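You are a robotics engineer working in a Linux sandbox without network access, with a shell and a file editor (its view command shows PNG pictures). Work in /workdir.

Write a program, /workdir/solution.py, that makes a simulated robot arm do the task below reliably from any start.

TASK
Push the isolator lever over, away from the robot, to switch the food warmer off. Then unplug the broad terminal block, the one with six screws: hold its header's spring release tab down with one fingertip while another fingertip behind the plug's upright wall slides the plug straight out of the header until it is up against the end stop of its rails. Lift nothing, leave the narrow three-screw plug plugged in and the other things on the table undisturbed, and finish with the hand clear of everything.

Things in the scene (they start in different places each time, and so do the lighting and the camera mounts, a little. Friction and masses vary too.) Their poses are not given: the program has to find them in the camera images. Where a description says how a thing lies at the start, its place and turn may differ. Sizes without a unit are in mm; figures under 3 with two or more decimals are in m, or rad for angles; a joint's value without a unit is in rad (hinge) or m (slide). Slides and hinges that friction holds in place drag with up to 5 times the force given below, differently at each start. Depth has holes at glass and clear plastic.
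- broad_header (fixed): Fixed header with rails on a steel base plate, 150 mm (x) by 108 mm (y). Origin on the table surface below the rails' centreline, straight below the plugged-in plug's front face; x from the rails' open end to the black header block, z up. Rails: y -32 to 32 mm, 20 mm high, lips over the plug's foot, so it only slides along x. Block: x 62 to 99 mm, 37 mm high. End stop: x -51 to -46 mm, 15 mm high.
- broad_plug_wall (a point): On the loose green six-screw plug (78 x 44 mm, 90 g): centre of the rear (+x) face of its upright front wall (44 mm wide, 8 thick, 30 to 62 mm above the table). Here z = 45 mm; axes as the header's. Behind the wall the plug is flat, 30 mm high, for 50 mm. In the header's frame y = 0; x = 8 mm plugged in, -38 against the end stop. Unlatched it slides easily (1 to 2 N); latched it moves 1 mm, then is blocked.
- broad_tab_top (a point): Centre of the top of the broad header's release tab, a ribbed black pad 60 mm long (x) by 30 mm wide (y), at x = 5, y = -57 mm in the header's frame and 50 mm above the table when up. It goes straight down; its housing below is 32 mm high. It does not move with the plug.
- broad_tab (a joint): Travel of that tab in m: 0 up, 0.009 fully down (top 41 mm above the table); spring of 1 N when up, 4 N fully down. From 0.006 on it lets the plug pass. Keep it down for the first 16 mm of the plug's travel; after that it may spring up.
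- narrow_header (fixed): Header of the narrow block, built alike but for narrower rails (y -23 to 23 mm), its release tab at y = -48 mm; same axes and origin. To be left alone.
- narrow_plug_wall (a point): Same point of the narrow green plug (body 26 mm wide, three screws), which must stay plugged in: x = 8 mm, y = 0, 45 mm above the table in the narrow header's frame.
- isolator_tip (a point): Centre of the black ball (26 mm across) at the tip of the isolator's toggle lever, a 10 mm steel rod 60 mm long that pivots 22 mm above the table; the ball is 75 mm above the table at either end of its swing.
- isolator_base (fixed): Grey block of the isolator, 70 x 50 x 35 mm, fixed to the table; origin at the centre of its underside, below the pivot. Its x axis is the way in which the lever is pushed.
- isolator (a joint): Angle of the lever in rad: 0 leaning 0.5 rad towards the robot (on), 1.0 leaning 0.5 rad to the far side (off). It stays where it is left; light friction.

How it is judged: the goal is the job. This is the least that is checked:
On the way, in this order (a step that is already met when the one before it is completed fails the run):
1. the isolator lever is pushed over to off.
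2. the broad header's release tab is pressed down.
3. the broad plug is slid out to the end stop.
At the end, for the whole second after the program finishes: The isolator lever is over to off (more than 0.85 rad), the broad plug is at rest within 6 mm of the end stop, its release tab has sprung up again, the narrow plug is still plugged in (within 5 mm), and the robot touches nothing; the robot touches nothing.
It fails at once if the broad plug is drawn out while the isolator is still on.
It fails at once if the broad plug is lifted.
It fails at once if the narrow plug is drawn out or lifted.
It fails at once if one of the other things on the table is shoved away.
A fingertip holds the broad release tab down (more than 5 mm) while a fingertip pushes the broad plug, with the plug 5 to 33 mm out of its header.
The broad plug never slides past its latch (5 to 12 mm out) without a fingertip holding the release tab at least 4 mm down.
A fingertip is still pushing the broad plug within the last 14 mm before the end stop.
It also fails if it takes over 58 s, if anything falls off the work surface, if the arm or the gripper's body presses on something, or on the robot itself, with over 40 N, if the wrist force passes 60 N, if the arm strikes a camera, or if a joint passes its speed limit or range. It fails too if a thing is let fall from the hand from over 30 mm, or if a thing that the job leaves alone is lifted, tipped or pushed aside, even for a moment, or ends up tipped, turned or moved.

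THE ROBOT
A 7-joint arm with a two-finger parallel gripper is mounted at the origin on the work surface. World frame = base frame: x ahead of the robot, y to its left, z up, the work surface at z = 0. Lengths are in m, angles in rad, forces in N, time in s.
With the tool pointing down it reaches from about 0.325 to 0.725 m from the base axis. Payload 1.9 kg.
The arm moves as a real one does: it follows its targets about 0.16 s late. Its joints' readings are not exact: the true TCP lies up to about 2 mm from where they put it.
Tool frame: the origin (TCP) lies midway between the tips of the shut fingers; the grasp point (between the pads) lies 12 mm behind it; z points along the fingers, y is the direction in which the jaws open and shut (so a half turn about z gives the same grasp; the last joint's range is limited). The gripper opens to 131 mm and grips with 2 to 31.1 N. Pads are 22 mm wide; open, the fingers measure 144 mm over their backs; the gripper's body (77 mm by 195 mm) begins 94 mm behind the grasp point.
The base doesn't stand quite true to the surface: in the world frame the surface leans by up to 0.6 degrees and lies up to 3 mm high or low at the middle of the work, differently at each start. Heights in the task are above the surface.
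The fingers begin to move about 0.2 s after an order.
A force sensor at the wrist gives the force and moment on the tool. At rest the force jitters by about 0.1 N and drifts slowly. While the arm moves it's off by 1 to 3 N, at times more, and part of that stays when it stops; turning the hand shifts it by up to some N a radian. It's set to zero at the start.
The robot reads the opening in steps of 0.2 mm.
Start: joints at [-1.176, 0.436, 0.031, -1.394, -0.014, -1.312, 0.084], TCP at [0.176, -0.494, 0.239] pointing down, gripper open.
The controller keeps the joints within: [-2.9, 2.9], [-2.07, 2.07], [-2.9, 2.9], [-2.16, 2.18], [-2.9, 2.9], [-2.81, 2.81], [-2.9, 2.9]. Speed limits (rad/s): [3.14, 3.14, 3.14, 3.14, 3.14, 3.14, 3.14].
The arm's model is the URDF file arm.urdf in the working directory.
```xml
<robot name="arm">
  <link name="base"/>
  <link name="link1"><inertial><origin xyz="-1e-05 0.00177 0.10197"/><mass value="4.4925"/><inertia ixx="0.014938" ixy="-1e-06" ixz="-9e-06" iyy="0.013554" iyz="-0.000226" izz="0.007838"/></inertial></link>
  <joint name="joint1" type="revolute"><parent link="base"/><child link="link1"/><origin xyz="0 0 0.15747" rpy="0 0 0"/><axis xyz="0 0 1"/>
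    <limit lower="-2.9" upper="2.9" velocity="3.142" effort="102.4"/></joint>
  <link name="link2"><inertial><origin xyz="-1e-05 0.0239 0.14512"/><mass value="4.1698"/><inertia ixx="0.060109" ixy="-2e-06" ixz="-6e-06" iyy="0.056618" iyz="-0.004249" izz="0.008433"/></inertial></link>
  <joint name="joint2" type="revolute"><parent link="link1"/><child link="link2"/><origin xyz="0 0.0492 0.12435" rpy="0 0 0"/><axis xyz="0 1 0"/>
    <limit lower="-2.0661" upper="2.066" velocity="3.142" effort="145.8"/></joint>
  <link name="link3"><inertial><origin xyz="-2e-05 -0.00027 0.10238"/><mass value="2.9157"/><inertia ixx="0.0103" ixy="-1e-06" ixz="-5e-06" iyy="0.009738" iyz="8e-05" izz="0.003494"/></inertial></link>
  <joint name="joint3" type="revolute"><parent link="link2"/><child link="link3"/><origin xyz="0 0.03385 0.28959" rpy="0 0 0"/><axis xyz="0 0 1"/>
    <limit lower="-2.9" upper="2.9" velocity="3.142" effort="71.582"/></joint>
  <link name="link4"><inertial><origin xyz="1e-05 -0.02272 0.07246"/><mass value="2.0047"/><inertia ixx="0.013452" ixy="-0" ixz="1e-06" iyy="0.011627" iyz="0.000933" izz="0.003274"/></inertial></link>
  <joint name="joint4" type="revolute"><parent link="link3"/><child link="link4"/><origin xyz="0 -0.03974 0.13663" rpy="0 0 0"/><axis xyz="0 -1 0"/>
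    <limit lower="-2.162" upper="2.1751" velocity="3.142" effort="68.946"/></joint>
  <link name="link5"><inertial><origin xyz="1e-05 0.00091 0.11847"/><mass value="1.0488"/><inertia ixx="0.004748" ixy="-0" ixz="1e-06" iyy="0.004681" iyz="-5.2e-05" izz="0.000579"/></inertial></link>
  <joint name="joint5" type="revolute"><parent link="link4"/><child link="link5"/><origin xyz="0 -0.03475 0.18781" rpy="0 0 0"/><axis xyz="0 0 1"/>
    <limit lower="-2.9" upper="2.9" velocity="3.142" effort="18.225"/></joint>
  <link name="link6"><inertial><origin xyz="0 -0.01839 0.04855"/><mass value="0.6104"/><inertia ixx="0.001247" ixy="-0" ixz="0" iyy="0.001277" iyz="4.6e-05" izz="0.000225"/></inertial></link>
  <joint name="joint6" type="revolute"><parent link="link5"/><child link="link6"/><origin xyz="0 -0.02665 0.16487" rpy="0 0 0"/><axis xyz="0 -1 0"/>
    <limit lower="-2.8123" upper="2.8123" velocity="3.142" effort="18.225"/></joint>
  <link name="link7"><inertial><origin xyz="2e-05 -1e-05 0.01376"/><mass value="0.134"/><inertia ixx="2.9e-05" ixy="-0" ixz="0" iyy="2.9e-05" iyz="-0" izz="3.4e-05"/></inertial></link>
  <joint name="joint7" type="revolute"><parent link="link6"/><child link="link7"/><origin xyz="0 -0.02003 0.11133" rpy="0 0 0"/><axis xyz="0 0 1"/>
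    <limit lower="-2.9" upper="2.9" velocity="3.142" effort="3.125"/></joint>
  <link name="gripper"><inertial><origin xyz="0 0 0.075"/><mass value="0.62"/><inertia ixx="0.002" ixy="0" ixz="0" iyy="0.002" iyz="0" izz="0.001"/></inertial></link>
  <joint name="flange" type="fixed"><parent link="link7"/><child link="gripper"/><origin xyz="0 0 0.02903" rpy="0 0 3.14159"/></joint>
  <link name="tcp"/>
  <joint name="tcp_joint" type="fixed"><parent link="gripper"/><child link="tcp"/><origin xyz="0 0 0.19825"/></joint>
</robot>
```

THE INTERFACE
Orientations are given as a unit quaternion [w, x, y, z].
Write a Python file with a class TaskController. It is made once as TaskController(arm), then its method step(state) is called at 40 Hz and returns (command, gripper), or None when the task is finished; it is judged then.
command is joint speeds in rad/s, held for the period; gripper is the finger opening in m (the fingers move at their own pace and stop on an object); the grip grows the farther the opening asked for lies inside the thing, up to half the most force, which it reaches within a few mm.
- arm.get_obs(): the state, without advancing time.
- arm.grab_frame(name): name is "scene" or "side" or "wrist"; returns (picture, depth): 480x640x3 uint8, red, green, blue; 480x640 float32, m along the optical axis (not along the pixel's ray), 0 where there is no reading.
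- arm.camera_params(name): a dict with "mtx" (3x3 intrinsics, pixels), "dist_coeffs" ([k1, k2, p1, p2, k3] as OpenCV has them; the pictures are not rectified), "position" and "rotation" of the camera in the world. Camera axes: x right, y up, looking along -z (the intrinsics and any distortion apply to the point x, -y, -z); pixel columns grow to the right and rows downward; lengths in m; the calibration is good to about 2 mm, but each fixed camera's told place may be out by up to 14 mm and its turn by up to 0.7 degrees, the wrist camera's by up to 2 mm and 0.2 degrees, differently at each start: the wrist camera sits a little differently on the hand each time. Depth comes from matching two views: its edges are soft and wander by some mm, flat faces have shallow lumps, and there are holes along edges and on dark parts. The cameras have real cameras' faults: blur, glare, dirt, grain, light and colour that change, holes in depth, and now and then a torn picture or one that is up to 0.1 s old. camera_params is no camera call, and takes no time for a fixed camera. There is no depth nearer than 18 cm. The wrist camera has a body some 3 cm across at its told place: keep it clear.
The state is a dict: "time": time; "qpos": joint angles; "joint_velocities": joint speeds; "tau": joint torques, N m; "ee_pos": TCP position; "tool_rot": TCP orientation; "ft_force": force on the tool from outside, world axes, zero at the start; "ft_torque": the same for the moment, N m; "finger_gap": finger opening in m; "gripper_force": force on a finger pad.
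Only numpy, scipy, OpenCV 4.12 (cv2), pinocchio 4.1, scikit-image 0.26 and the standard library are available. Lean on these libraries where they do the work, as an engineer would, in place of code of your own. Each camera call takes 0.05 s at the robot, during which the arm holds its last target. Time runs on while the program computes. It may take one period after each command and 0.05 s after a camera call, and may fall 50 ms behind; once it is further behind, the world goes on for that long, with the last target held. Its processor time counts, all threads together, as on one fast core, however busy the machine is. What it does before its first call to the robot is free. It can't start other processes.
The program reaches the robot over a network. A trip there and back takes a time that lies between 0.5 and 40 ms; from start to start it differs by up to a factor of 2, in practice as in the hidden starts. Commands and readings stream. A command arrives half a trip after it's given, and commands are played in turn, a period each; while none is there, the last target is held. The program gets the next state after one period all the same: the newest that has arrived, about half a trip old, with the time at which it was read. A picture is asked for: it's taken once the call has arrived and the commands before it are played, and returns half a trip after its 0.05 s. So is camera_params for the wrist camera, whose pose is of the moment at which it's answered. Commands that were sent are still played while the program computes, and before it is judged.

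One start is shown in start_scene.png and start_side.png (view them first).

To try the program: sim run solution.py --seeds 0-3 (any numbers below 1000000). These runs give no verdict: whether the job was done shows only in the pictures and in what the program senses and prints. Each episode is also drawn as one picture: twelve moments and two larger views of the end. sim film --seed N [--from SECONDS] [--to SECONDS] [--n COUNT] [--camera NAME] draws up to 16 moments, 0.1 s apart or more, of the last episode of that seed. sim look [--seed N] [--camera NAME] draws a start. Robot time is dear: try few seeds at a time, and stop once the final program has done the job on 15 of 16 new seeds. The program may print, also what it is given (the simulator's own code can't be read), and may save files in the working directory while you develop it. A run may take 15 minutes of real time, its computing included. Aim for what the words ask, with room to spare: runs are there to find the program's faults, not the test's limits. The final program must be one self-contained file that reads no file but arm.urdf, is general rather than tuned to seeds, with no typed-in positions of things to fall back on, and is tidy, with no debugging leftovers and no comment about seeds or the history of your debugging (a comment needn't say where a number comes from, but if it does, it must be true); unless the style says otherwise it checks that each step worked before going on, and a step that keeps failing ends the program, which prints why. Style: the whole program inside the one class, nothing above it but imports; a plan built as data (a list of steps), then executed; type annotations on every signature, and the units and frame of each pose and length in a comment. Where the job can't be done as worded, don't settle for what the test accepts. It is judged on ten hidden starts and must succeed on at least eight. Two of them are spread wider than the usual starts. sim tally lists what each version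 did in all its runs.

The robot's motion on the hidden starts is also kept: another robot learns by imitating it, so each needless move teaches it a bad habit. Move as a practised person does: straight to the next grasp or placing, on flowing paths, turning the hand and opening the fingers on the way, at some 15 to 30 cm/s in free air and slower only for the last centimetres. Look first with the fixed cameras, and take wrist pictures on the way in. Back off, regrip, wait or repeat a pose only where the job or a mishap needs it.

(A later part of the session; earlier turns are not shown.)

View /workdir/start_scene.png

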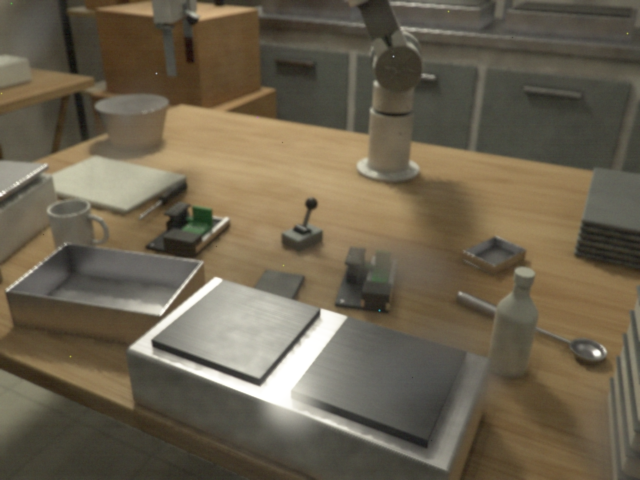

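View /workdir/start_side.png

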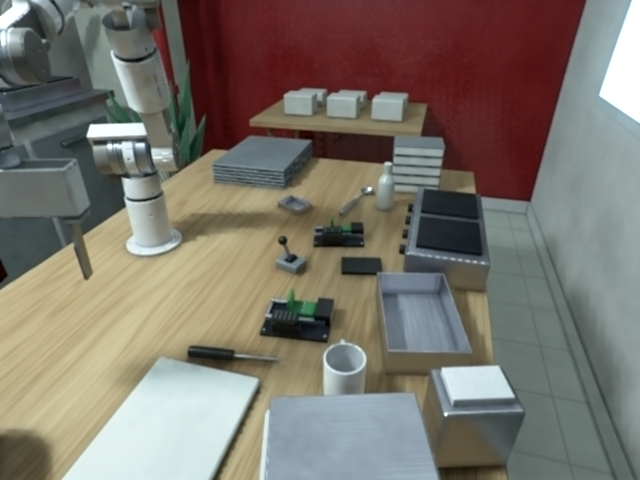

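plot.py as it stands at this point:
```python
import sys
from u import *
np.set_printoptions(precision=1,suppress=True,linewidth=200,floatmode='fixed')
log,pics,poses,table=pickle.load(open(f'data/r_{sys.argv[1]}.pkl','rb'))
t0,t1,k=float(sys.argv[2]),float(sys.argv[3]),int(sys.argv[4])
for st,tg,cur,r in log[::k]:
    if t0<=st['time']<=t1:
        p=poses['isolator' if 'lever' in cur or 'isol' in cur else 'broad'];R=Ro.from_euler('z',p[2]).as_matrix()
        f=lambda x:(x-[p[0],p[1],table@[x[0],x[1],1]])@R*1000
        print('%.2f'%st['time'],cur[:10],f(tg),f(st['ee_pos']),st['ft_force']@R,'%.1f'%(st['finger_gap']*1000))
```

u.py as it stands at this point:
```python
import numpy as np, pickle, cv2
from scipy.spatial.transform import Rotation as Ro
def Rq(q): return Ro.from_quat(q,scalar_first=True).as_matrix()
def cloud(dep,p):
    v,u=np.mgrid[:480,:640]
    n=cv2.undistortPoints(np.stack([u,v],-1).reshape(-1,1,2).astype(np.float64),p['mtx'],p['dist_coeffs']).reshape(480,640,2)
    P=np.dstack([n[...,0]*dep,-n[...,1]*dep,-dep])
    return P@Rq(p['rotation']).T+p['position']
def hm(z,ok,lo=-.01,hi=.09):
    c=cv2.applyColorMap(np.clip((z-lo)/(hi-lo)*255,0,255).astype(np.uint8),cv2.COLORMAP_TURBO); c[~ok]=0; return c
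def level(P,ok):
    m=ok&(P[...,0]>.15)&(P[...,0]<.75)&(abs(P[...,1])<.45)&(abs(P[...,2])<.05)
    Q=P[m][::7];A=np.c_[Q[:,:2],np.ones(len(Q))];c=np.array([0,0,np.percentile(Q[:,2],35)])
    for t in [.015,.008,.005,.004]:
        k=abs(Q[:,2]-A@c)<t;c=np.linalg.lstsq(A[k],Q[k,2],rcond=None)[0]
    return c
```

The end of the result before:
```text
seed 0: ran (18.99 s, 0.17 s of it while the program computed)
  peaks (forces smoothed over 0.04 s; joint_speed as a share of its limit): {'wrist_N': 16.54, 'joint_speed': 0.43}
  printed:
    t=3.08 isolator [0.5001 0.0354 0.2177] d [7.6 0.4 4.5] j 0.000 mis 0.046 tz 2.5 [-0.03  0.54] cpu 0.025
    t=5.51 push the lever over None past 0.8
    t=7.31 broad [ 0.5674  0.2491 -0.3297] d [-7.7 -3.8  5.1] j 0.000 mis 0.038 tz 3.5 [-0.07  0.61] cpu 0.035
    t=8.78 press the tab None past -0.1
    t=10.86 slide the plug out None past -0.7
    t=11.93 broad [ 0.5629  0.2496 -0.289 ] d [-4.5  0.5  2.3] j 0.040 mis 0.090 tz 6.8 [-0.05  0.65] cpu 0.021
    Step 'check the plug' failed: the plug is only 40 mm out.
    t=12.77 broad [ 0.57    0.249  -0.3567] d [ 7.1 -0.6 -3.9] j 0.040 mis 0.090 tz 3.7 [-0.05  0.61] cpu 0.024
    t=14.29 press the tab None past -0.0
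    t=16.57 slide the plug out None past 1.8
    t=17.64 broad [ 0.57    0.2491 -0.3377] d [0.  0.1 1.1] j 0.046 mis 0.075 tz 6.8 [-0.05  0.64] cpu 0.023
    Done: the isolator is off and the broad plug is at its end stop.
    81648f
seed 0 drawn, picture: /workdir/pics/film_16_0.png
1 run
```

```bash
cd /workdir; python plot.py 81648f 2.6 12 2
```

View /workdir/pics/film_16_0.png

```text
2.63 go to the  [-80.9   0.5 148.4] [-100.3  -23.4  159.0] [-6.1 -1.7 -0.1] 6.1
2.68 go to the  [-77.9   4.3 145.4] [-94.0 -15.2 156.2] [-6.1 -1.2 -0.8] 6.1
2.73 go to the  [-76.3   6.4 142.1] [-88.7  -8.1 153.3] [-5.0 -0.8 -1.5] 6.1
2.78 go to the  [-76.1   6.7 138.8] [-84.2  -2.3 150.3] [-4.7 -1.5 -1.3] 6.1
2.83 go to the  [-76.1   6.7 134.2] [-80.8   2.1 147.3] [-5.5 -0.6  0.1] 6.1
2.88 go to the  [-76.1   6.7 128.2] [-78.5   4.7 144.0] [-5.9 -2.0  0.1] 6.1
2.93 go to the  [-76.1   6.7 121.4] [-76.8   5.6 140.6] [-5.7 -1.2  0.4] 6.1
2.98 go to the  [-76.1   6.7 116.0] [-75.7   6.0 136.4] [-6.1 -2.4  0.8] 6.1
3.03 go to the  [-76.1   6.7 112.0] [-75.6   6.3 130.8] [-5.8 -2.4  1.5] 6.1
3.08 push the l [-75.8   6.5 109.2] [-76.1   6.4 124.5] [-5.3 -0.7  0.5] 6.1
3.18 push the l [-75.3   5.9 105.5] [-76.6   6.5 114.8] [-6.3 -2.0 -0.9] 6.1
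3.23 push the l [-74.7   5.4 101.6] [-76.5   6.5 112.3] [-6.2 -2.1 -0.5] 6.1
3.28 push the l [-74.1   4.8  97.8] [-75.4   6.3 110.3] [-6.0 -2.0  0.3] 6.1
3.33 push the l [-73.5   4.3  93.9] [-74.5   6.2 107.3] [-5.9 -2.1 -0.2] 6.1
3.38 push the l [-72.8   3.7  90.0] [-74.2   6.0 103.5] [-6.4 -1.7 -0.4] 6.1
3.43 push the l [-72.2   3.2  86.2] [-73.9   5.4  99.6] [-6.4 -1.6  0.8] 6.1
3.48 push the l [-71.2   2.6  82.4] [-73.3   4.9  95.7] [-6.0 -1.0 -0.3] 6.1
3.53 push the l [-69.7   2.1  78.8] [-72.8   4.4  91.8] [-5.6 -1.7 -1.0] 6.1
3.58 push the l [-67.6   1.6  75.5] [-72.1   3.7  88.0] [-6.4 -1.9 -0.0] 6.1
3.63 push the l [-64.9   1.2  72.6] [-71.2   3.2  84.2] [-7.1 -1.8 -1.2] 6.1
3.68 push the l [-61.8   0.9  70.2] [-70.0   2.7  80.4] [-6.1 -2.0  0.3] 6.1
3.73 push the l [-58.3   0.6  68.3] [-68.9   2.2  76.8] [-6.8 -1.9 -0.1] 6.1
3.78 push the l [-54.7   0.4  66.8] [-66.4   1.7  73.8] [-6.5 -2.3  0.5] 6.1
3.83 push the l [-50.9   0.2  65.7] [-63.2   1.3  71.3] [-5.9 -2.3  0.3] 6.1
3.88 push the l [-47.0   0.1  64.9] [-59.8   1.0  69.3] [-5.9 -2.1 -0.3] 6.1
3.93 push the l [-43.1   0.1  64.4] [-56.1   0.7  67.6] [-6.9 -1.3 -0.9] 6.1
3.98 push the l [-39.1   0.0  64.1] [-52.1   0.3  66.4] [-6.9 -1.7  0.4] 6.1
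4.03 push the l [-35.2   0.0  64.0] [-49.6   0.1  65.5] [-10.2  -0.8   4.3] 6.1
4.08 push the l [-31.2  -0.0  64.0] [-49.6   0.1  64.6] [-13.9  -0.9   8.0] 6.1
4.13 push the l [-27.3   0.0  64.0] [-49.4   0.1  64.2] [-18.5  -0.6  12.3] 6.1
4.18 push the l [-23.3  -0.0  64.0] [-46.4  -0.0  63.9] [-18.1  -0.9  11.5] 6.1
4.23 push the l [-19.4   0.0  64.0] [-38.1  -0.4  64.0] [-12.2  -2.1   6.5] 6.1
4.28 push the l [-15.4   0.0  64.0] [-30.8  -0.8  64.2] [-9.4 -1.8  4.0] 6.1
4.33 push the l [-11.4   0.0  64.0] [-26.7  -1.1  64.2] [-10.3  -1.8   3.5] 6.1
4.38 push the l [-7.5 -0.0 64.0] [-22.5  -1.2  64.1] [-10.5  -1.5   3.0] 6.1
4.43 push the l [-4.0  0.0 64.0] [-18.0  -1.4  64.1] [-9.7 -2.5  2.8] 6.1
4.48 push the l [-1.9  0.0 64.0] [-13.7  -1.6  64.1] [-9.0 -2.7  2.2] 6.1
4.53 push the l [-0.9  0.0 64.0] [-9.5 -1.8 64.2] [-8.2 -3.0  2.1] 6.1
4.58 push the l [-0.2  0.0 64.0] [-6.1 -2.0 64.0] [-8.2 -4.4  1.6] 6.1
4.63 push the l [ 0.5  0.0 64.0] [-3.9 -2.1 63.8] [-8.1 -4.6  1.2] 6.1
4.68 push the l [ 1.2 -0.0 64.0] [-2.7 -2.1 63.7] [-9.1 -5.6  0.9] 6.1
4.73 push the l [ 1.9 -0.0 64.0] [-1.9 -2.1 63.6] [-8.7 -5.7  0.3] 6.1
4.78 push the l [ 2.6 -0.0 64.0] [-1.3 -2.1 63.6] [-9.2 -5.9 -0.8] 6.1
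4.83 push the l [ 3.3 -0.0 64.0] [-0.7 -2.0 63.5] [-9.2 -6.3 -1.3] 6.1
4.88 push the l [ 4.0 -0.0 64.0] [-0.0 -1.8 63.5] [-9.2 -6.5 -1.5] 6.1
4.93 push the l [ 4.7 -0.0 64.0] [ 0.8 -1.4 63.5] [-8.9 -5.7 -1.8] 6.1
4.98 push the l [ 5.4 -0.0 64.0] [ 1.7 -0.9 63.5] [-9.0 -5.9 -1.8] 6.1
5.03 push the l [ 6.1 -0.0 64.0] [ 2.5 -0.5 63.5] [-9.4 -5.9 -2.4] 6.1
5.08 push the l [ 6.8 -0.0 64.0] [ 3.2 -0.3 63.5] [-9.6 -5.9 -2.9] 6.1
5.13 push the l [ 7.5 -0.0 64.0] [ 3.9 -0.1 63.4] [-10.3  -5.8  -3.3] 6.1
5.18 push the l [ 8.2 -0.0 64.0] [ 4.6  0.1 63.4] [-10.1  -6.1  -3.4] 6.1
5.23 push the l [ 8.9 -0.0 64.0] [ 5.3  0.3 63.4] [-10.0  -5.8  -3.3] 6.1
5.28 push the l [ 9.6 -0.0 64.0] [ 5.5  0.4 63.3] [-10.9  -5.6  -2.8] 6.1
5.33 push the l [10.3 -0.0 64.0] [ 5.5  0.4 63.4] [-11.7  -5.3  -2.4] 6.1
5.38 push the l [11.0 -0.0 64.0] [ 5.5  0.4 63.3] [-12.5  -5.1  -1.5] 6.1
5.43 push the l [11.7 -0.0 64.0] [ 5.6  0.4 63.3] [-13.4  -5.0  -0.8] 6.1
5.48 push the l [12.4 -0.0 64.0] [ 5.6  0.4 63.3] [-14.3  -5.1   0.1] 6.1
5.53 go to the  [  14.9 -218.6   64.5] [   9.4 -221.6   63.3] [-10.1 -12.2   0.8] 6.1
5.58 go to the  [  13.5 -219.5   66.0] [   9.4 -221.6   63.3] [-10.9 -12.5   1.8] 6.1
5.63 go to the  [  11.3 -220.8   68.6] [   9.4 -221.6   63.3] [-11.1 -12.5   1.6] 6.1
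5.68 go to the  [   9.9 -221.7   73.4] [   9.4 -221.6   63.4] [-10.0 -12.3  -0.4] 6.1
5.73 go to the  [   9.4 -222.0   80.0] [   9.2 -221.6   63.6] [ -6.6 -11.4  -5.3] 6.1
5.78 go to the  [   9.4 -222.0   88.1] [   8.7 -220.3   65.8] [-6.3 -9.7 -4.1] 6.1
5.83 go to the  [   9.4 -222.0   97.6] [   7.9 -218.7   70.7] [-6.1 -7.5 -3.5] 6.1
5.88 go to the  [   9.4 -222.0  106.7] [   8.5 -217.7   77.2] [-5.7 -6.8 -0.0] 6.1
5.93 go to the  [   9.4 -222.0  114.4] [  11.1 -216.9   86.2] [-2.8 -4.0  1.2] 6.1
5.98 go to the  [   9.5 -221.7  120.6] [  12.0 -216.8   95.6] [-3.4 -4.5  1.0] 6.1
6.03 go to the  [   9.7 -219.5  126.1] [  12.0 -216.4  104.3] [-4.0 -4.8  0.5] 7.6
6.08 go to the  [  10.1 -214.6  131.0] [  12.0 -216.4  112.1] [-4.6 -3.9 -0.1] 14.6
6.13 go to the  [  10.7 -207.2  135.1] [  12.3 -216.4  119.1] [-5.0 -5.7  0.2] 24.2
6.18 go to the  [  11.5 -197.8  138.3] [  12.5 -214.7  125.2] [-4.7 -5.8  1.2] 34.4
6.23 go to the  [  12.4 -186.6  140.8] [  12.7 -210.5  130.4] [-5.2 -6.2  0.4] 44.4
6.28 go to the  [  13.5 -173.8  142.6] [  13.2 -204.1  135.0] [-5.7 -5.9  0.4] 48.8
6.33 go to the  [  14.7 -160.1  143.7] [  14.0 -195.9  139.1] [-5.4 -6.4  1.5] 50.3
6.38 go to the  [  15.9 -146.2  144.4] [  15.0 -185.6  142.4] [-4.2 -5.3  0.2] 50.8
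6.43 go to the  [  17.0 -132.3  144.6] [  15.8 -173.6  144.5] [-5.3 -4.9 -0.7] 51.0
6.48 go to the  [  18.2 -118.5  144.5] [  16.6 -160.5  145.8] [-5.3 -5.2 -0.2] 51.0
6.53 go to the  [  19.4 -104.6  144.2] [  17.4 -147.0  146.6] [-5.5 -5.6  0.4] 51.0
6.58 go to the  [ 20.6 -90.7 143.7] [  18.3 -133.2  146.9] [-4.9 -5.1 -0.4] 51.0
6.63 go to the  [ 21.7 -77.1 142.9] [  19.2 -119.4  146.9] [-4.1 -3.4 -0.2] 51.0
6.68 go to the  [ 22.8 -64.7 141.9] [  20.1 -105.5  146.6] [-1.4 -2.5  1.2] 51.0
6.73 go to the  [ 23.7 -53.9 140.6] [ 21.1 -91.6 146.1] [-4.0 -3.5  0.6] 51.0
6.78 go to the  [ 24.5 -44.5 139.0] [ 21.9 -78.0 145.2] [-3.7 -3.2 -0.5] 51.0
6.83 go to the  [ 25.2 -36.8 137.1] [ 22.6 -65.3 144.0] [-2.4 -2.6  0.9] 51.0
6.88 go to the  [ 25.7 -30.7 134.7] [ 23.2 -53.9 142.5] [-2.6 -1.7  2.0] 51.0
6.93 go to the  [ 26.0 -26.7 131.7] [ 23.8 -43.9 140.8] [-3.6 -1.7  1.1] 51.0
6.98 go to the  [ 26.1 -25.2 128.4] [ 24.2 -35.5 138.7] [-3.2 -1.6  0.7] 51.0
7.03 go to the  [ 26.1 -25.2 124.3] [ 24.6 -28.6 136.3] [-2.5 -2.3  0.6] 51.0
7.08 go to the  [ 26.1 -25.2 118.8] [ 24.6 -24.1 133.3] [-3.2 -1.2  0.6] 51.0
7.13 go to the  [ 26.1 -25.2 111.9] [ 24.2 -22.5 129.8] [-4.3 -1.6  1.0] 51.0
7.18 go to the  [ 26.1 -25.2 105.7] [ 25.0 -22.2 126.0] [-4.1 -1.5  0.8] 51.0
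7.23 go to the  [ 26.1 -25.2 101.0] [ 26.3 -22.7 121.6] [-3.7 -1.0  0.2] 51.0
7.28 go to the  [ 26.1 -25.2  97.8] [ 26.7 -23.5 115.8] [-3.0 -2.3 -0.1] 51.0
7.38 press the  [ 25.8 -25.7  94.6] [ 25.2 -24.0 103.7] [-3.7 -1.8 -0.3] 51.0
7.43 press the  [ 25.3 -26.2  90.7] [ 25.0 -24.4 100.1] [-4.0 -1.7 -0.6] 51.0
7.48 press the  [ 24.8 -26.8  86.7] [ 25.7 -24.6  98.2] [-3.4 -1.7 -0.1] 51.0
7.53 press the  [ 24.3 -27.3  82.8] [ 26.2 -24.7  96.4] [-3.3 -1.5  0.4] 51.0
7.58 press the  [ 23.9 -27.8  78.9] [ 25.9 -25.1  93.2] [-2.7 -1.8 -0.2] 51.0
7.63 press the  [ 23.5 -28.3  75.0] [ 25.1 -25.8  89.0] [-3.8 -2.2 -0.3] 51.0
7.68 press the  [ 23.2 -28.6  71.0] [ 24.5 -26.6  84.8] [-4.5 -2.6  0.2] 51.0
7.73 press the  [ 23.0 -28.9  67.0] [ 24.1 -27.2  80.9] [-4.2 -1.6  0.2] 51.0
7.78 press the  [ 22.8 -29.1  63.0] [ 23.8 -27.6  77.0] [-3.4 -1.5 -0.2] 51.0
7.83 press the  [ 22.7 -29.2  59.1] [ 23.4 -28.0  73.0] [-3.6 -1.8  0.1] 51.0
7.88 press the  [ 22.7 -29.2  55.1] [ 23.2 -28.3  69.0] [-3.7 -1.7  0.9] 51.0
7.93 press the  [ 22.7 -29.2  51.1] [ 23.0 -28.6  65.0] [-4.3 -1.1  0.7] 51.0
7.98 press the  [ 22.7 -29.2  47.5] [ 22.9 -28.7  61.0] [-4.4 -3.1  0.0] 51.0
8.03 press the  [ 22.7 -29.2  45.3] [ 22.9 -28.9  57.0] [-3.6 -2.9 -0.3] 51.0
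8.08 press the  [ 22.7 -29.2  44.4] [ 22.8 -28.9  53.0] [-3.7 -1.9  0.2] 51.0
8.13 press the  [ 22.7 -29.2  43.7] [ 22.5 -29.1  49.4] [-3.9 -2.8 -0.3] 51.0
8.18 press the  [ 22.7 -29.2  43.0] [ 22.3 -29.2  46.7] [-4.0 -2.2  0.6] 51.0
8.23 press the  [ 22.7 -29.2  42.3] [ 22.4 -29.2  45.5] [-4.3 -2.6  1.6] 51.0
8.28 press the  [ 22.7 -29.2  41.6] [ 22.4 -29.2  45.0] [-4.6 -2.9  1.7] 51.0
8.33 press the  [ 22.7 -29.2  40.9] [ 22.4 -29.2  44.2] [-4.6 -3.6  2.3] 51.0
8.38 press the  [ 22.7 -29.2  40.2] [ 22.4 -29.2  43.4] [-5.2 -3.2  2.5] 51.0
8.43 press the  [ 22.7 -29.2  39.5] [ 22.4 -29.2  42.7] [-5.4 -3.5  2.6] 51.0
8.48 press the  [ 22.7 -29.2  38.8] [ 22.4 -29.2  42.0] [-5.3 -3.3  3.0] 51.0
8.53 press the  [ 22.7 -29.2  38.1] [ 22.4 -29.2  41.2] [-5.5 -3.0  2.8] 51.0
8.58 press the  [ 22.7 -29.2  37.4] [ 22.4 -29.2  40.5] [-5.6 -3.1  2.9] 51.0
8.63 press the  [ 22.7 -29.2  36.7] [ 22.4 -29.2  39.8] [-5.4 -3.8  3.0] 51.0
8.68 press the  [ 22.7 -29.2  36.0] [ 22.4 -29.2  39.0] [-5.7 -3.6  3.5] 51.0
8.73 press the  [ 22.7 -29.2  35.3] [ 22.4 -29.2  38.3] [-5.6 -3.3  4.2] 51.0
8.78 slide the  [ 22.6 -29.2  35.1] [ 22.5 -29.2  37.9] [-6.2 -3.3  7.1] 51.0
8.83 slide the  [ 21.9 -29.2  36.3] [ 22.5 -29.2  37.9] [-7.0 -3.8  7.4] 51.0
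8.88 slide the  [ 20.6 -29.2  37.3] [ 22.6 -29.2  37.7] [-7.4 -3.8  9.7] 51.0
8.93 slide the  [ 18.7 -29.2  37.8] [ 22.6 -29.3  37.8] [-7.5 -3.7  9.4] 51.0
8.98 slide the  [ 16.7 -29.3  38.0] [ 22.5 -29.3  37.8] [-6.5 -3.4  9.1] 51.0
9.03 slide the  [ 14.7 -29.3  38.2] [ 22.4 -29.2  38.0] [-4.8 -3.2  6.4] 51.0
9.08 slide the  [ 12.8 -29.3  38.3] [ 22.2 -29.2  38.2] [-3.2 -3.1  4.1] 51.0
9.13 slide the  [ 10.8 -29.3  38.4] [ 22.1 -29.2  38.6] [-0.9 -2.5  3.9] 51.0
9.18 slide the  [  8.8 -29.3  38.5] [ 21.5 -29.3  39.5] [ 0.5 -2.2  3.8] 51.0
9.23 slide the  [  6.8 -29.3  38.5] [ 19.1 -29.7  39.8] [-0.2 -2.1  3.3] 51.0
9.28 slide the  [  4.8 -29.4  38.5] [ 16.2 -29.8  39.7] [ 0.4 -2.5  3.9] 51.0
9.33 slide the  [  2.9 -29.4  38.6] [ 13.4 -30.0  39.6] [ 0.6 -2.3  3.3] 51.0
9.38 slide the  [  0.9 -29.4  38.6] [ 10.8 -30.1  39.5] [ 0.3 -2.6  4.1] 51.0
9.43 slide the  [ -1.1 -29.4  38.6] [  8.4 -30.1  39.5] [ 0.2 -2.2  4.4] 51.0
9.48 slide the  [ -3.1 -29.4  38.6] [  5.9 -30.1  39.4] [ 0.2 -2.8  4.3] 51.0
9.53 slide the  [ -5.1 -29.4  38.6] [  3.4 -29.9  39.3] [ 0.6 -2.6  3.5] 51.0
9.58 slide the  [ -7.0 -29.5  38.6] [  1.1 -29.8  39.2] [ 0.6 -2.6  4.0] 51.0
9.63 slide the  [ -9.0 -29.5  38.6] [ -1.1 -29.7  39.2] [ 1.2 -2.8  4.2] 51.0
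9.68 slide the  [-11.0 -29.5  38.6] [ -3.3 -29.6  39.1] [ 0.8 -2.8  4.2] 51.0
9.73 slide the  [-13.0 -29.5  38.6] [ -5.5 -29.5  39.1] [ 0.5 -2.7  3.8] 51.0
9.78 slide the  [-15.0 -29.5  38.6] [ -7.6 -29.4  39.1] [ 0.3 -2.6  4.0] 51.0
9.83 slide the  [-16.9 -29.5  38.6] [ -9.7 -29.3  39.0] [ 0.4 -2.4  4.2] 51.0
9.88 slide the  [-18.9 -29.6  38.6] [-11.8 -29.3  39.0] [ 0.3 -2.9  3.9] 51.0
9.93 slide the  [-20.9 -29.6  38.6] [-13.8 -29.2  39.0] [-0.1 -2.3  3.7] 51.0
9.98 slide the  [-22.9 -29.6  38.6] [-15.8 -29.2  39.0] [-0.4 -2.3  3.6] 51.0
10.03 slide the  [-24.3 -29.6  38.6] [-17.9 -29.2  39.0] [ 0.3 -1.5  3.3] 51.0
10.08 slide the  [-25.0 -29.6  38.6] [-19.9 -29.2  39.0] [ 0.5 -2.0  3.9] 51.0
10.13 slide the  [-25.7 -29.6  38.6] [-21.9 -29.2  39.0] [ 0.5 -2.1  3.1] 51.0
10.18 slide the  [-26.4 -29.6  38.6] [-23.5 -29.2  39.0] [ 0.0 -2.2  3.8] 51.0
10.23 slide the  [-27.1 -29.6  38.6] [-24.4 -29.2  39.0] [-0.2 -2.4  3.9] 51.0
10.28 slide the  [-27.8 -29.6  38.6] [-25.1 -29.2  38.9] [ 0.4 -2.6  3.9] 51.0
10.33 slide the  [-28.5 -29.6  38.6] [-25.8 -29.2  38.9] [ 0.7 -2.4  3.8] 51.0
10.38 slide the  [-29.2 -29.6  38.6] [-26.6 -29.3  38.9] [ 0.3 -2.4  3.9] 51.0
10.43 slide the  [-29.9 -29.6  38.6] [-27.3 -29.3  38.9] [ 0.6 -2.2  4.0] 51.0
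10.48 slide the  [-30.6 -29.6  38.6] [-27.8 -29.3  38.9] [ 1.1 -2.1  3.8] 51.0
10.53 slide the  [-31.3 -29.7  38.6] [-28.1 -29.3  38.9] [ 1.4 -2.2  3.8] 51.0
10.58 slide the  [-32.0 -29.7  38.6] [-28.4 -29.3  39.0] [ 2.3 -2.2  2.8] 51.0
10.63 slide the  [-32.7 -29.7  38.6] [-28.4 -29.3  39.0] [ 3.5 -2.3  2.5] 51.0
10.68 slide the  [-33.4 -29.7  38.6] [-28.5 -29.3  39.0] [ 4.2 -1.9  1.8] 51.0
10.73 slide the  [-34.1 -29.7  38.6] [-28.5 -29.3  39.0] [ 5.0 -1.9  0.8] 51.0
10.78 slide the  [-34.8 -29.7  38.6] [-28.5 -29.3  39.0] [ 5.5 -2.0  0.3] 51.0
10.83 slide the  [-35.5 -29.7  38.6] [-28.5 -29.3  39.0] [ 6.4 -1.6 -0.4] 51.0
10.88 withdraw [-34.9 -29.7  39.1] [-28.6 -29.4  39.1] [ 7.2 -1.3 -0.9] 51.0
10.93 withdraw [-33.2 -29.7  40.5] [-28.6 -29.4  39.1] [ 8.2 -1.1 -2.0] 51.0
10.98 withdraw [-31.1 -29.6  42.8] [-28.6 -29.4  39.1] [ 8.7 -0.9 -3.2] 51.0
11.03 withdraw [-29.8 -29.6  46.7] [-28.6 -29.4  39.1] [ 8.7 -0.7 -4.2] 51.0
11.08 withdraw [-29.0 -29.6  52.2] [-28.5 -29.4  39.6] [ 8.7 -0.6 -6.6] 51.0
11.13 withdraw [-28.6 -29.6  59.3] [-28.3 -29.5  40.5] [ 7.7  0.2 -8.0] 51.0
11.18 withdraw [-28.5 -29.6  67.9] [-28.3 -29.7  42.8] [ 6.6  0.7 -9.5] 51.0
11.23 withdraw [-28.5 -29.6  78.0] [-28.4 -30.5  47.0] [ 5.9  0.3 -9.7] 51.0
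11.28 withdraw [-28.5 -29.6  89.5] [-28.5 -31.9  52.5] [  5.5  -1.8 -10.1] 51.0
11.33 withdraw [-28.5 -29.6 101.4] [-28.9 -32.8  59.9] [ 4.2 -2.8 -8.8] 51.0
11.38 withdraw [-28.5 -29.6 111.9] [-35.1 -32.8  69.6] [-4.5 -4.5 -1.4] 51.0
11.43 withdraw [-28.5 -29.6 120.8] [-36.7 -28.9  81.0] [-3.9 -2.1 -1.9] 51.0
11.48 withdraw [-28.5 -29.6 128.3] [-35.9 -28.4  92.4] [-4.2 -1.9 -1.4] 51.0
11.53 withdraw [-28.5 -29.6 134.2] [-34.6 -29.5 103.2] [-3.3 -3.7 -0.5] 51.0
11.58 withdraw [-28.5 -29.6 138.7] [-34.4 -29.3 112.7] [-4.0 -2.7 -0.0] 51.0
11.63 withdraw [-28.5 -29.6 141.7] [-35.2 -28.2 120.7] [-3.8 -2.8  1.8] 51.0
11.68 withdraw [-28.5 -29.6 143.0] [-35.1 -28.4 127.3] [-3.6 -3.4  1.4] 51.0
11.73 withdraw [-28.5 -29.6 143.4] [-34.0 -28.8 132.7] [-2.4 -3.2  0.7] 51.0
11.78 withdraw [-28.5 -29.6 143.4] [-33.1 -28.5 136.8] [-3.1 -3.1  0.6] 51.0
11.83 withdraw [-28.5 -29.6 143.4] [-32.6 -28.1 139.4] [-4.0 -2.8  0.2] 51.0
11.88 withdraw [-28.5 -29.6 143.4] [-32.0 -28.3 140.7] [-3.8 -2.8 -0.2] 51.0
11.93 go to the  [-28.1 -29.6 143.4] [-31.4 -28.9 141.3] [-2.9 -2.6  0.0] 51.0
```

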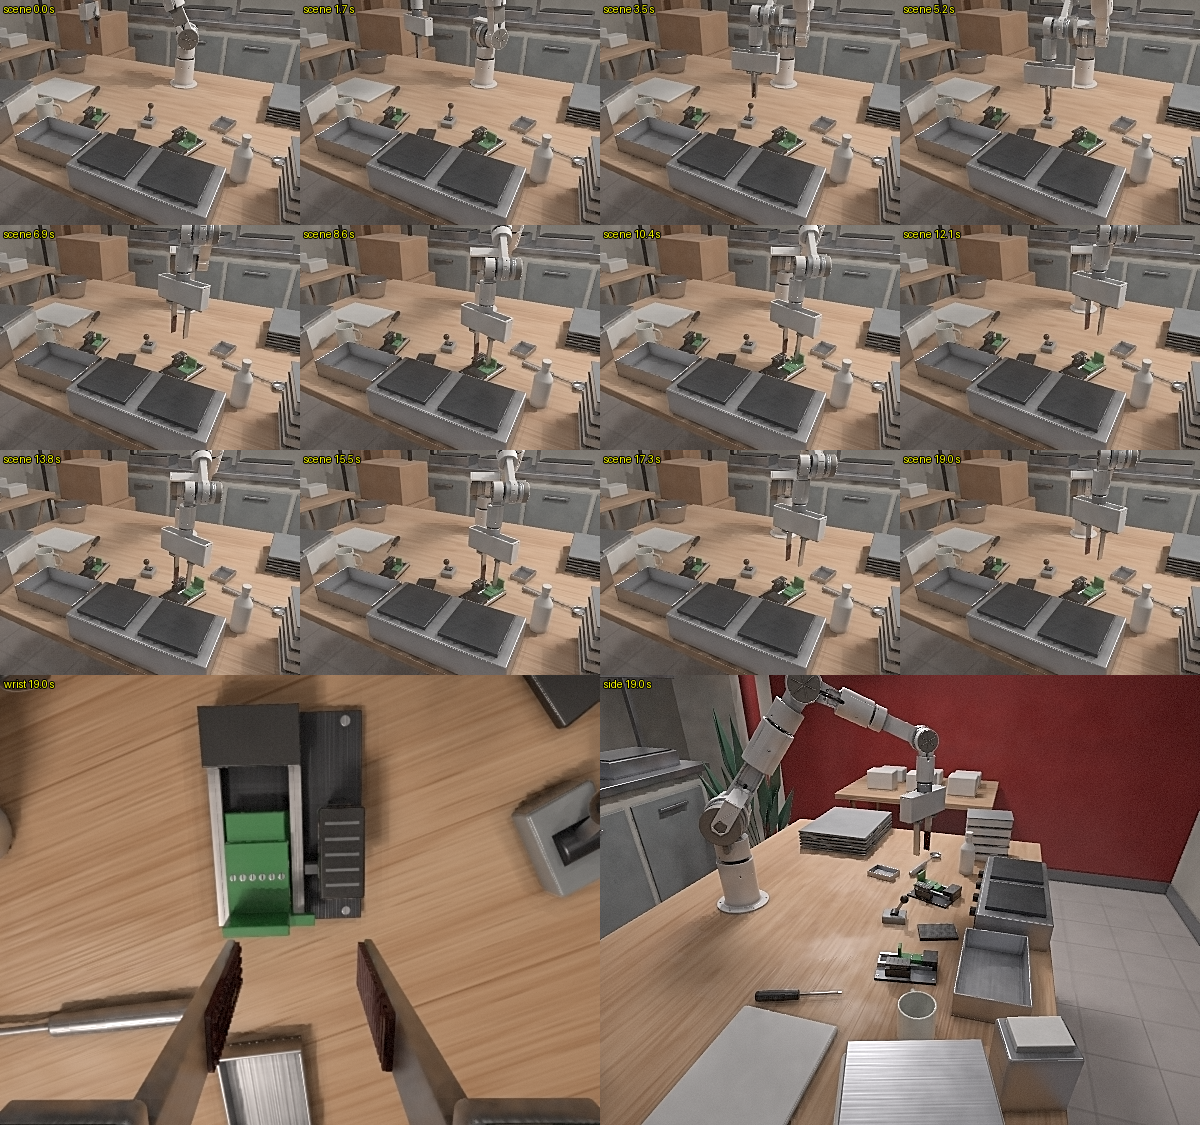

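```bash
cd /workdir; cat > t2.py <<'E'
from u import *
import time, solution, sys
from scipy import optimize
np.set_printoptions(precision=4,suppress=True,linewidth=200)
c=solution.TaskController(None)
log,pics,poses,table=pickle.load(open('data/r_81648f.pkl','rb'))
ims=[]
for i,((cl,pl),b,a) in enumerate(pics):
    part='isolator' if i==0 else 'broad';j=0 if i<2 else .046
    g=poses[part];near=cl[c._within(part,c._to_part(cl,g),.01)]
    for st in [1,4]:
      for g0 in [g+[.003,.003,.05],g-[.003,.003,.05]]:
        f=lambda t:c._distance(part,c._to_part(near[::st],t),j)
        r=optimize.least_squares(f,g0,lambda t:optimize.approx_fprime(t,f,(1e-4,1e-4,2e-3)),loss='cauchy',f_scale=.002,x_scale=(.001,.001,.02))
        print(i,len(near),st,r.x,r.nfev,r.status)
    L=c._to_part(near,r.x);d=c._distance(part,L,j);im=np.zeros((520,420,3),np.uint8)
    col=cv2.applyColorMap(np.clip(d/.004*127+128,0,255).astype(np.uint8),cv2.COLORMAP_JET)[:,0]
    for p,k in zip(L,col): cv2.circle(im,(int(150-p[1]*3000),int(335-p[0]*3000)),2,tuple(map(int,k)),-1)
    ims.append(im)
cv2.imwrite('a.png',np.hstack(ims[:4]))
E
python t2.py
```

View /workdir/a.png

```text
0 1839 1 [0.5001 0.0354 0.2176] 14 3
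0 1839 1 [0.5007 0.0332 0.1373] 12 2
0 1839 4 [0.4998 0.0357 0.2296] 19 4
0 1839 4 [0.5008 0.0333 0.1368] 15 2
1 4496 1 [ 0.5673  0.2484 -0.3394] 25 2
1 4496 1 [ 0.5673  0.2483 -0.3392] 14 3
1 4496 4 [ 0.5672  0.2483 -0.3347] 51 3
1 4496 4 [ 0.5672  0.2482 -0.3357] 17 3
2 4761 1 [ 0.569   0.2489 -0.3117] 24 4
2 4761 1 [ 0.5692  0.2489 -0.3279] 15 2
2 4761 4 [ 0.5692  0.2495 -0.3172] 30 3
2 4761 4 [ 0.5692  0.2495 -0.3184] 19 2
3 4811 1 [ 0.5684  0.2485 -0.3338] 22 4
3 4811 1 [ 0.5682  0.2482 -0.3295] 15 2
3 4811 4 [ 0.5687  0.2494 -0.3373] 20 2
3 4811 4 [ 0.5687  0.2494 -0.3373] 17 3
4 4788 1 [ 0.5695  0.2492 -0.3315] 24 3
4 4788 1 [ 0.569   0.2483 -0.3206] 14 2
4 4788 4 [ 0.5695  0.2495 -0.3292] 25 3
4 4788 4 [ 0.5691  0.2487 -0.3275] 17 4
```

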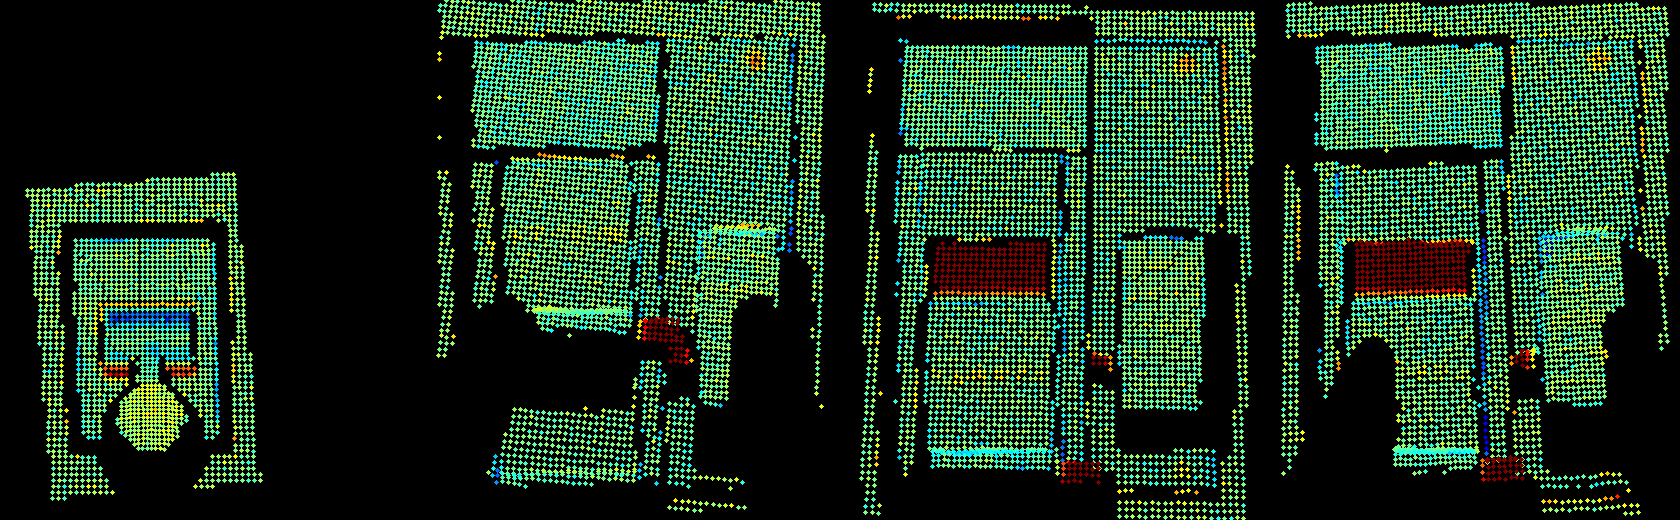

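```bash
cd /workdir; cat > t3.py <<'E'
from u import *
import time, solution, sys
from scipy import optimize
np.set_printoptions(precision=4,suppress=True,linewidth=200)
c=solution.TaskController(None)
log,pics,poses,table=pickle.load(open('data/r_81648f.pkl','rb'))
L=c._to_part(pics[4][0][0],poses['broad'])*1000
print([(x,round(float(np.median(L[(abs(L[:,0]-x)<1)&(abs(L[:,1])<10),2])),0)) for x in range(6,40,2) if ((abs(L[:,0]-x)<1)&(abs(L[:,1])<10)).any()])
print([(y,round(float(np.median(L[(abs(L[:,1]-y)<1)&(abs(L[:,0]-22)<6),2])),0)) for y in range(-26,26,2) if ((abs(L[:,1]-y)<1)&(abs(L[:,0]-22)<6)).any()])
for sig in [.002,.003]:
 for i,((cl,pl),b,a) in enumerate(pics):
    part='isolator' if i==0 else 'broad';j=0 if i<2 else .046
    g=poses[part];near=cl[c._within(part,c._to_part(cl,g),.01)];o=[]
    for k,g0 in enumerate([g+[.003,.003,.05],g-[.003,.003,.05],g]):
        n=np.tile(near,(4500//len(near)+(len(near)>4500),1));a=np.arange(len(n))*2.399963+k;n=n+sig*np.c_[np.cos(a),np.sin(a),0*a]
        f=lambda t:c._distance(part,c._to_part(n,t),j);t0=time.time()
        r=optimize.least_squares(f,g0,lambda t:optimize.approx_fprime(t,f,(1e-4,1e-4,2e-3)),loss='cauchy',f_scale=.003,x_scale=(.001,.001,.02),ftol=1e-4)
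        o+=[r.x,r.nfev,round(time.time()-t0,3)]
    print(sig,i,*o)
E
OMP_NUM_THREADS=1 python t3.py
```

```text
[(6, 30.0), (8, 30.0), (10, 29.0), (12, 27.0), (14, 27.0), (16, 27.0), (18, 27.0), (20, 27.0), (22, 27.0), (24, 27.0), (26, 27.0), (28, 27.0), (30, 26.0), (32, 8.0), (34, 8.0), (36, 8.0), (38, 8.0)]
[(-26, 20.0), (-24, 19.0), (-22, 14.0), (-20, 17.0), (-18, 27.0), (-16, 27.0), (-14, 27.0), (-12, 27.0), (-10, 27.0), (-8, 27.0), (-6, 27.0), (-4, 27.0), (-2, 27.0), (0, 27.0), (2, 27.0), (4, 27.0), (6, 27.0), (8, 27.0), (10, 27.0), (12, 27.0), (14, 27.0), (16, 27.0), (18, 26.0), (22, 17.0), (24, 19.0)]
0.002 0 [0.5003 0.0344 0.1833] 9 0.019 [0.5003 0.0341 0.1718] 15 0.017 [0.5003 0.0346 0.1869] 7 0.013
0.002 1 [ 0.5675  0.249  -0.3353] 11 0.02 [ 0.5673  0.2487 -0.3334] 17 0.02 [ 0.5672  0.2488 -0.3303] 9 0.016
0.002 2 [ 0.5699  0.2487 -0.326 ] 12 0.023 [ 0.57    0.2488 -0.3285] 16 0.018 [ 0.5701  0.249  -0.332 ] 3 0.006
0.002 3 [ 0.569   0.2485 -0.335 ] 10 0.019 [ 0.5691  0.2487 -0.3437] 6 0.011 [ 0.5691  0.2485 -0.3403] 6 0.012
0.002 4 [ 0.5698  0.249  -0.3286] 10 0.02 [ 0.57    0.249  -0.3284] 7 0.014 [ 0.5701  0.2489 -0.3278] 4 0.007
0.003 0 [0.5004 0.0342 0.1731] 8 0.016 [0.5002 0.0341 0.1724] 6 0.011 [0.5003 0.0343 0.1768] 7 0.013
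0.003 1 [ 0.5674  0.2491 -0.3321] 11 0.019 [ 0.5672  0.2489 -0.3273] 7 0.013 [ 0.5672  0.249  -0.3283] 8 0.014
0.003 2 [ 0.5711  0.2487 -0.3414] 7 0.014 [ 0.5705  0.2488 -0.3333] 9 0.017 [ 0.5705  0.2488 -0.3355] 6 0.011
0.003 3 [ 0.5698  0.2483 -0.3385] 8 0.014 [ 0.5699  0.2487 -0.3468] 8 0.014 [ 0.5699  0.2484 -0.3416] 4 0.007
0.003 4 [ 0.5705  0.2489 -0.3371] 9 0.016 [ 0.5706  0.2489 -0.3366] 8 0.016 [ 0.5707  0.2488 -0.3325] 6 0.012
```

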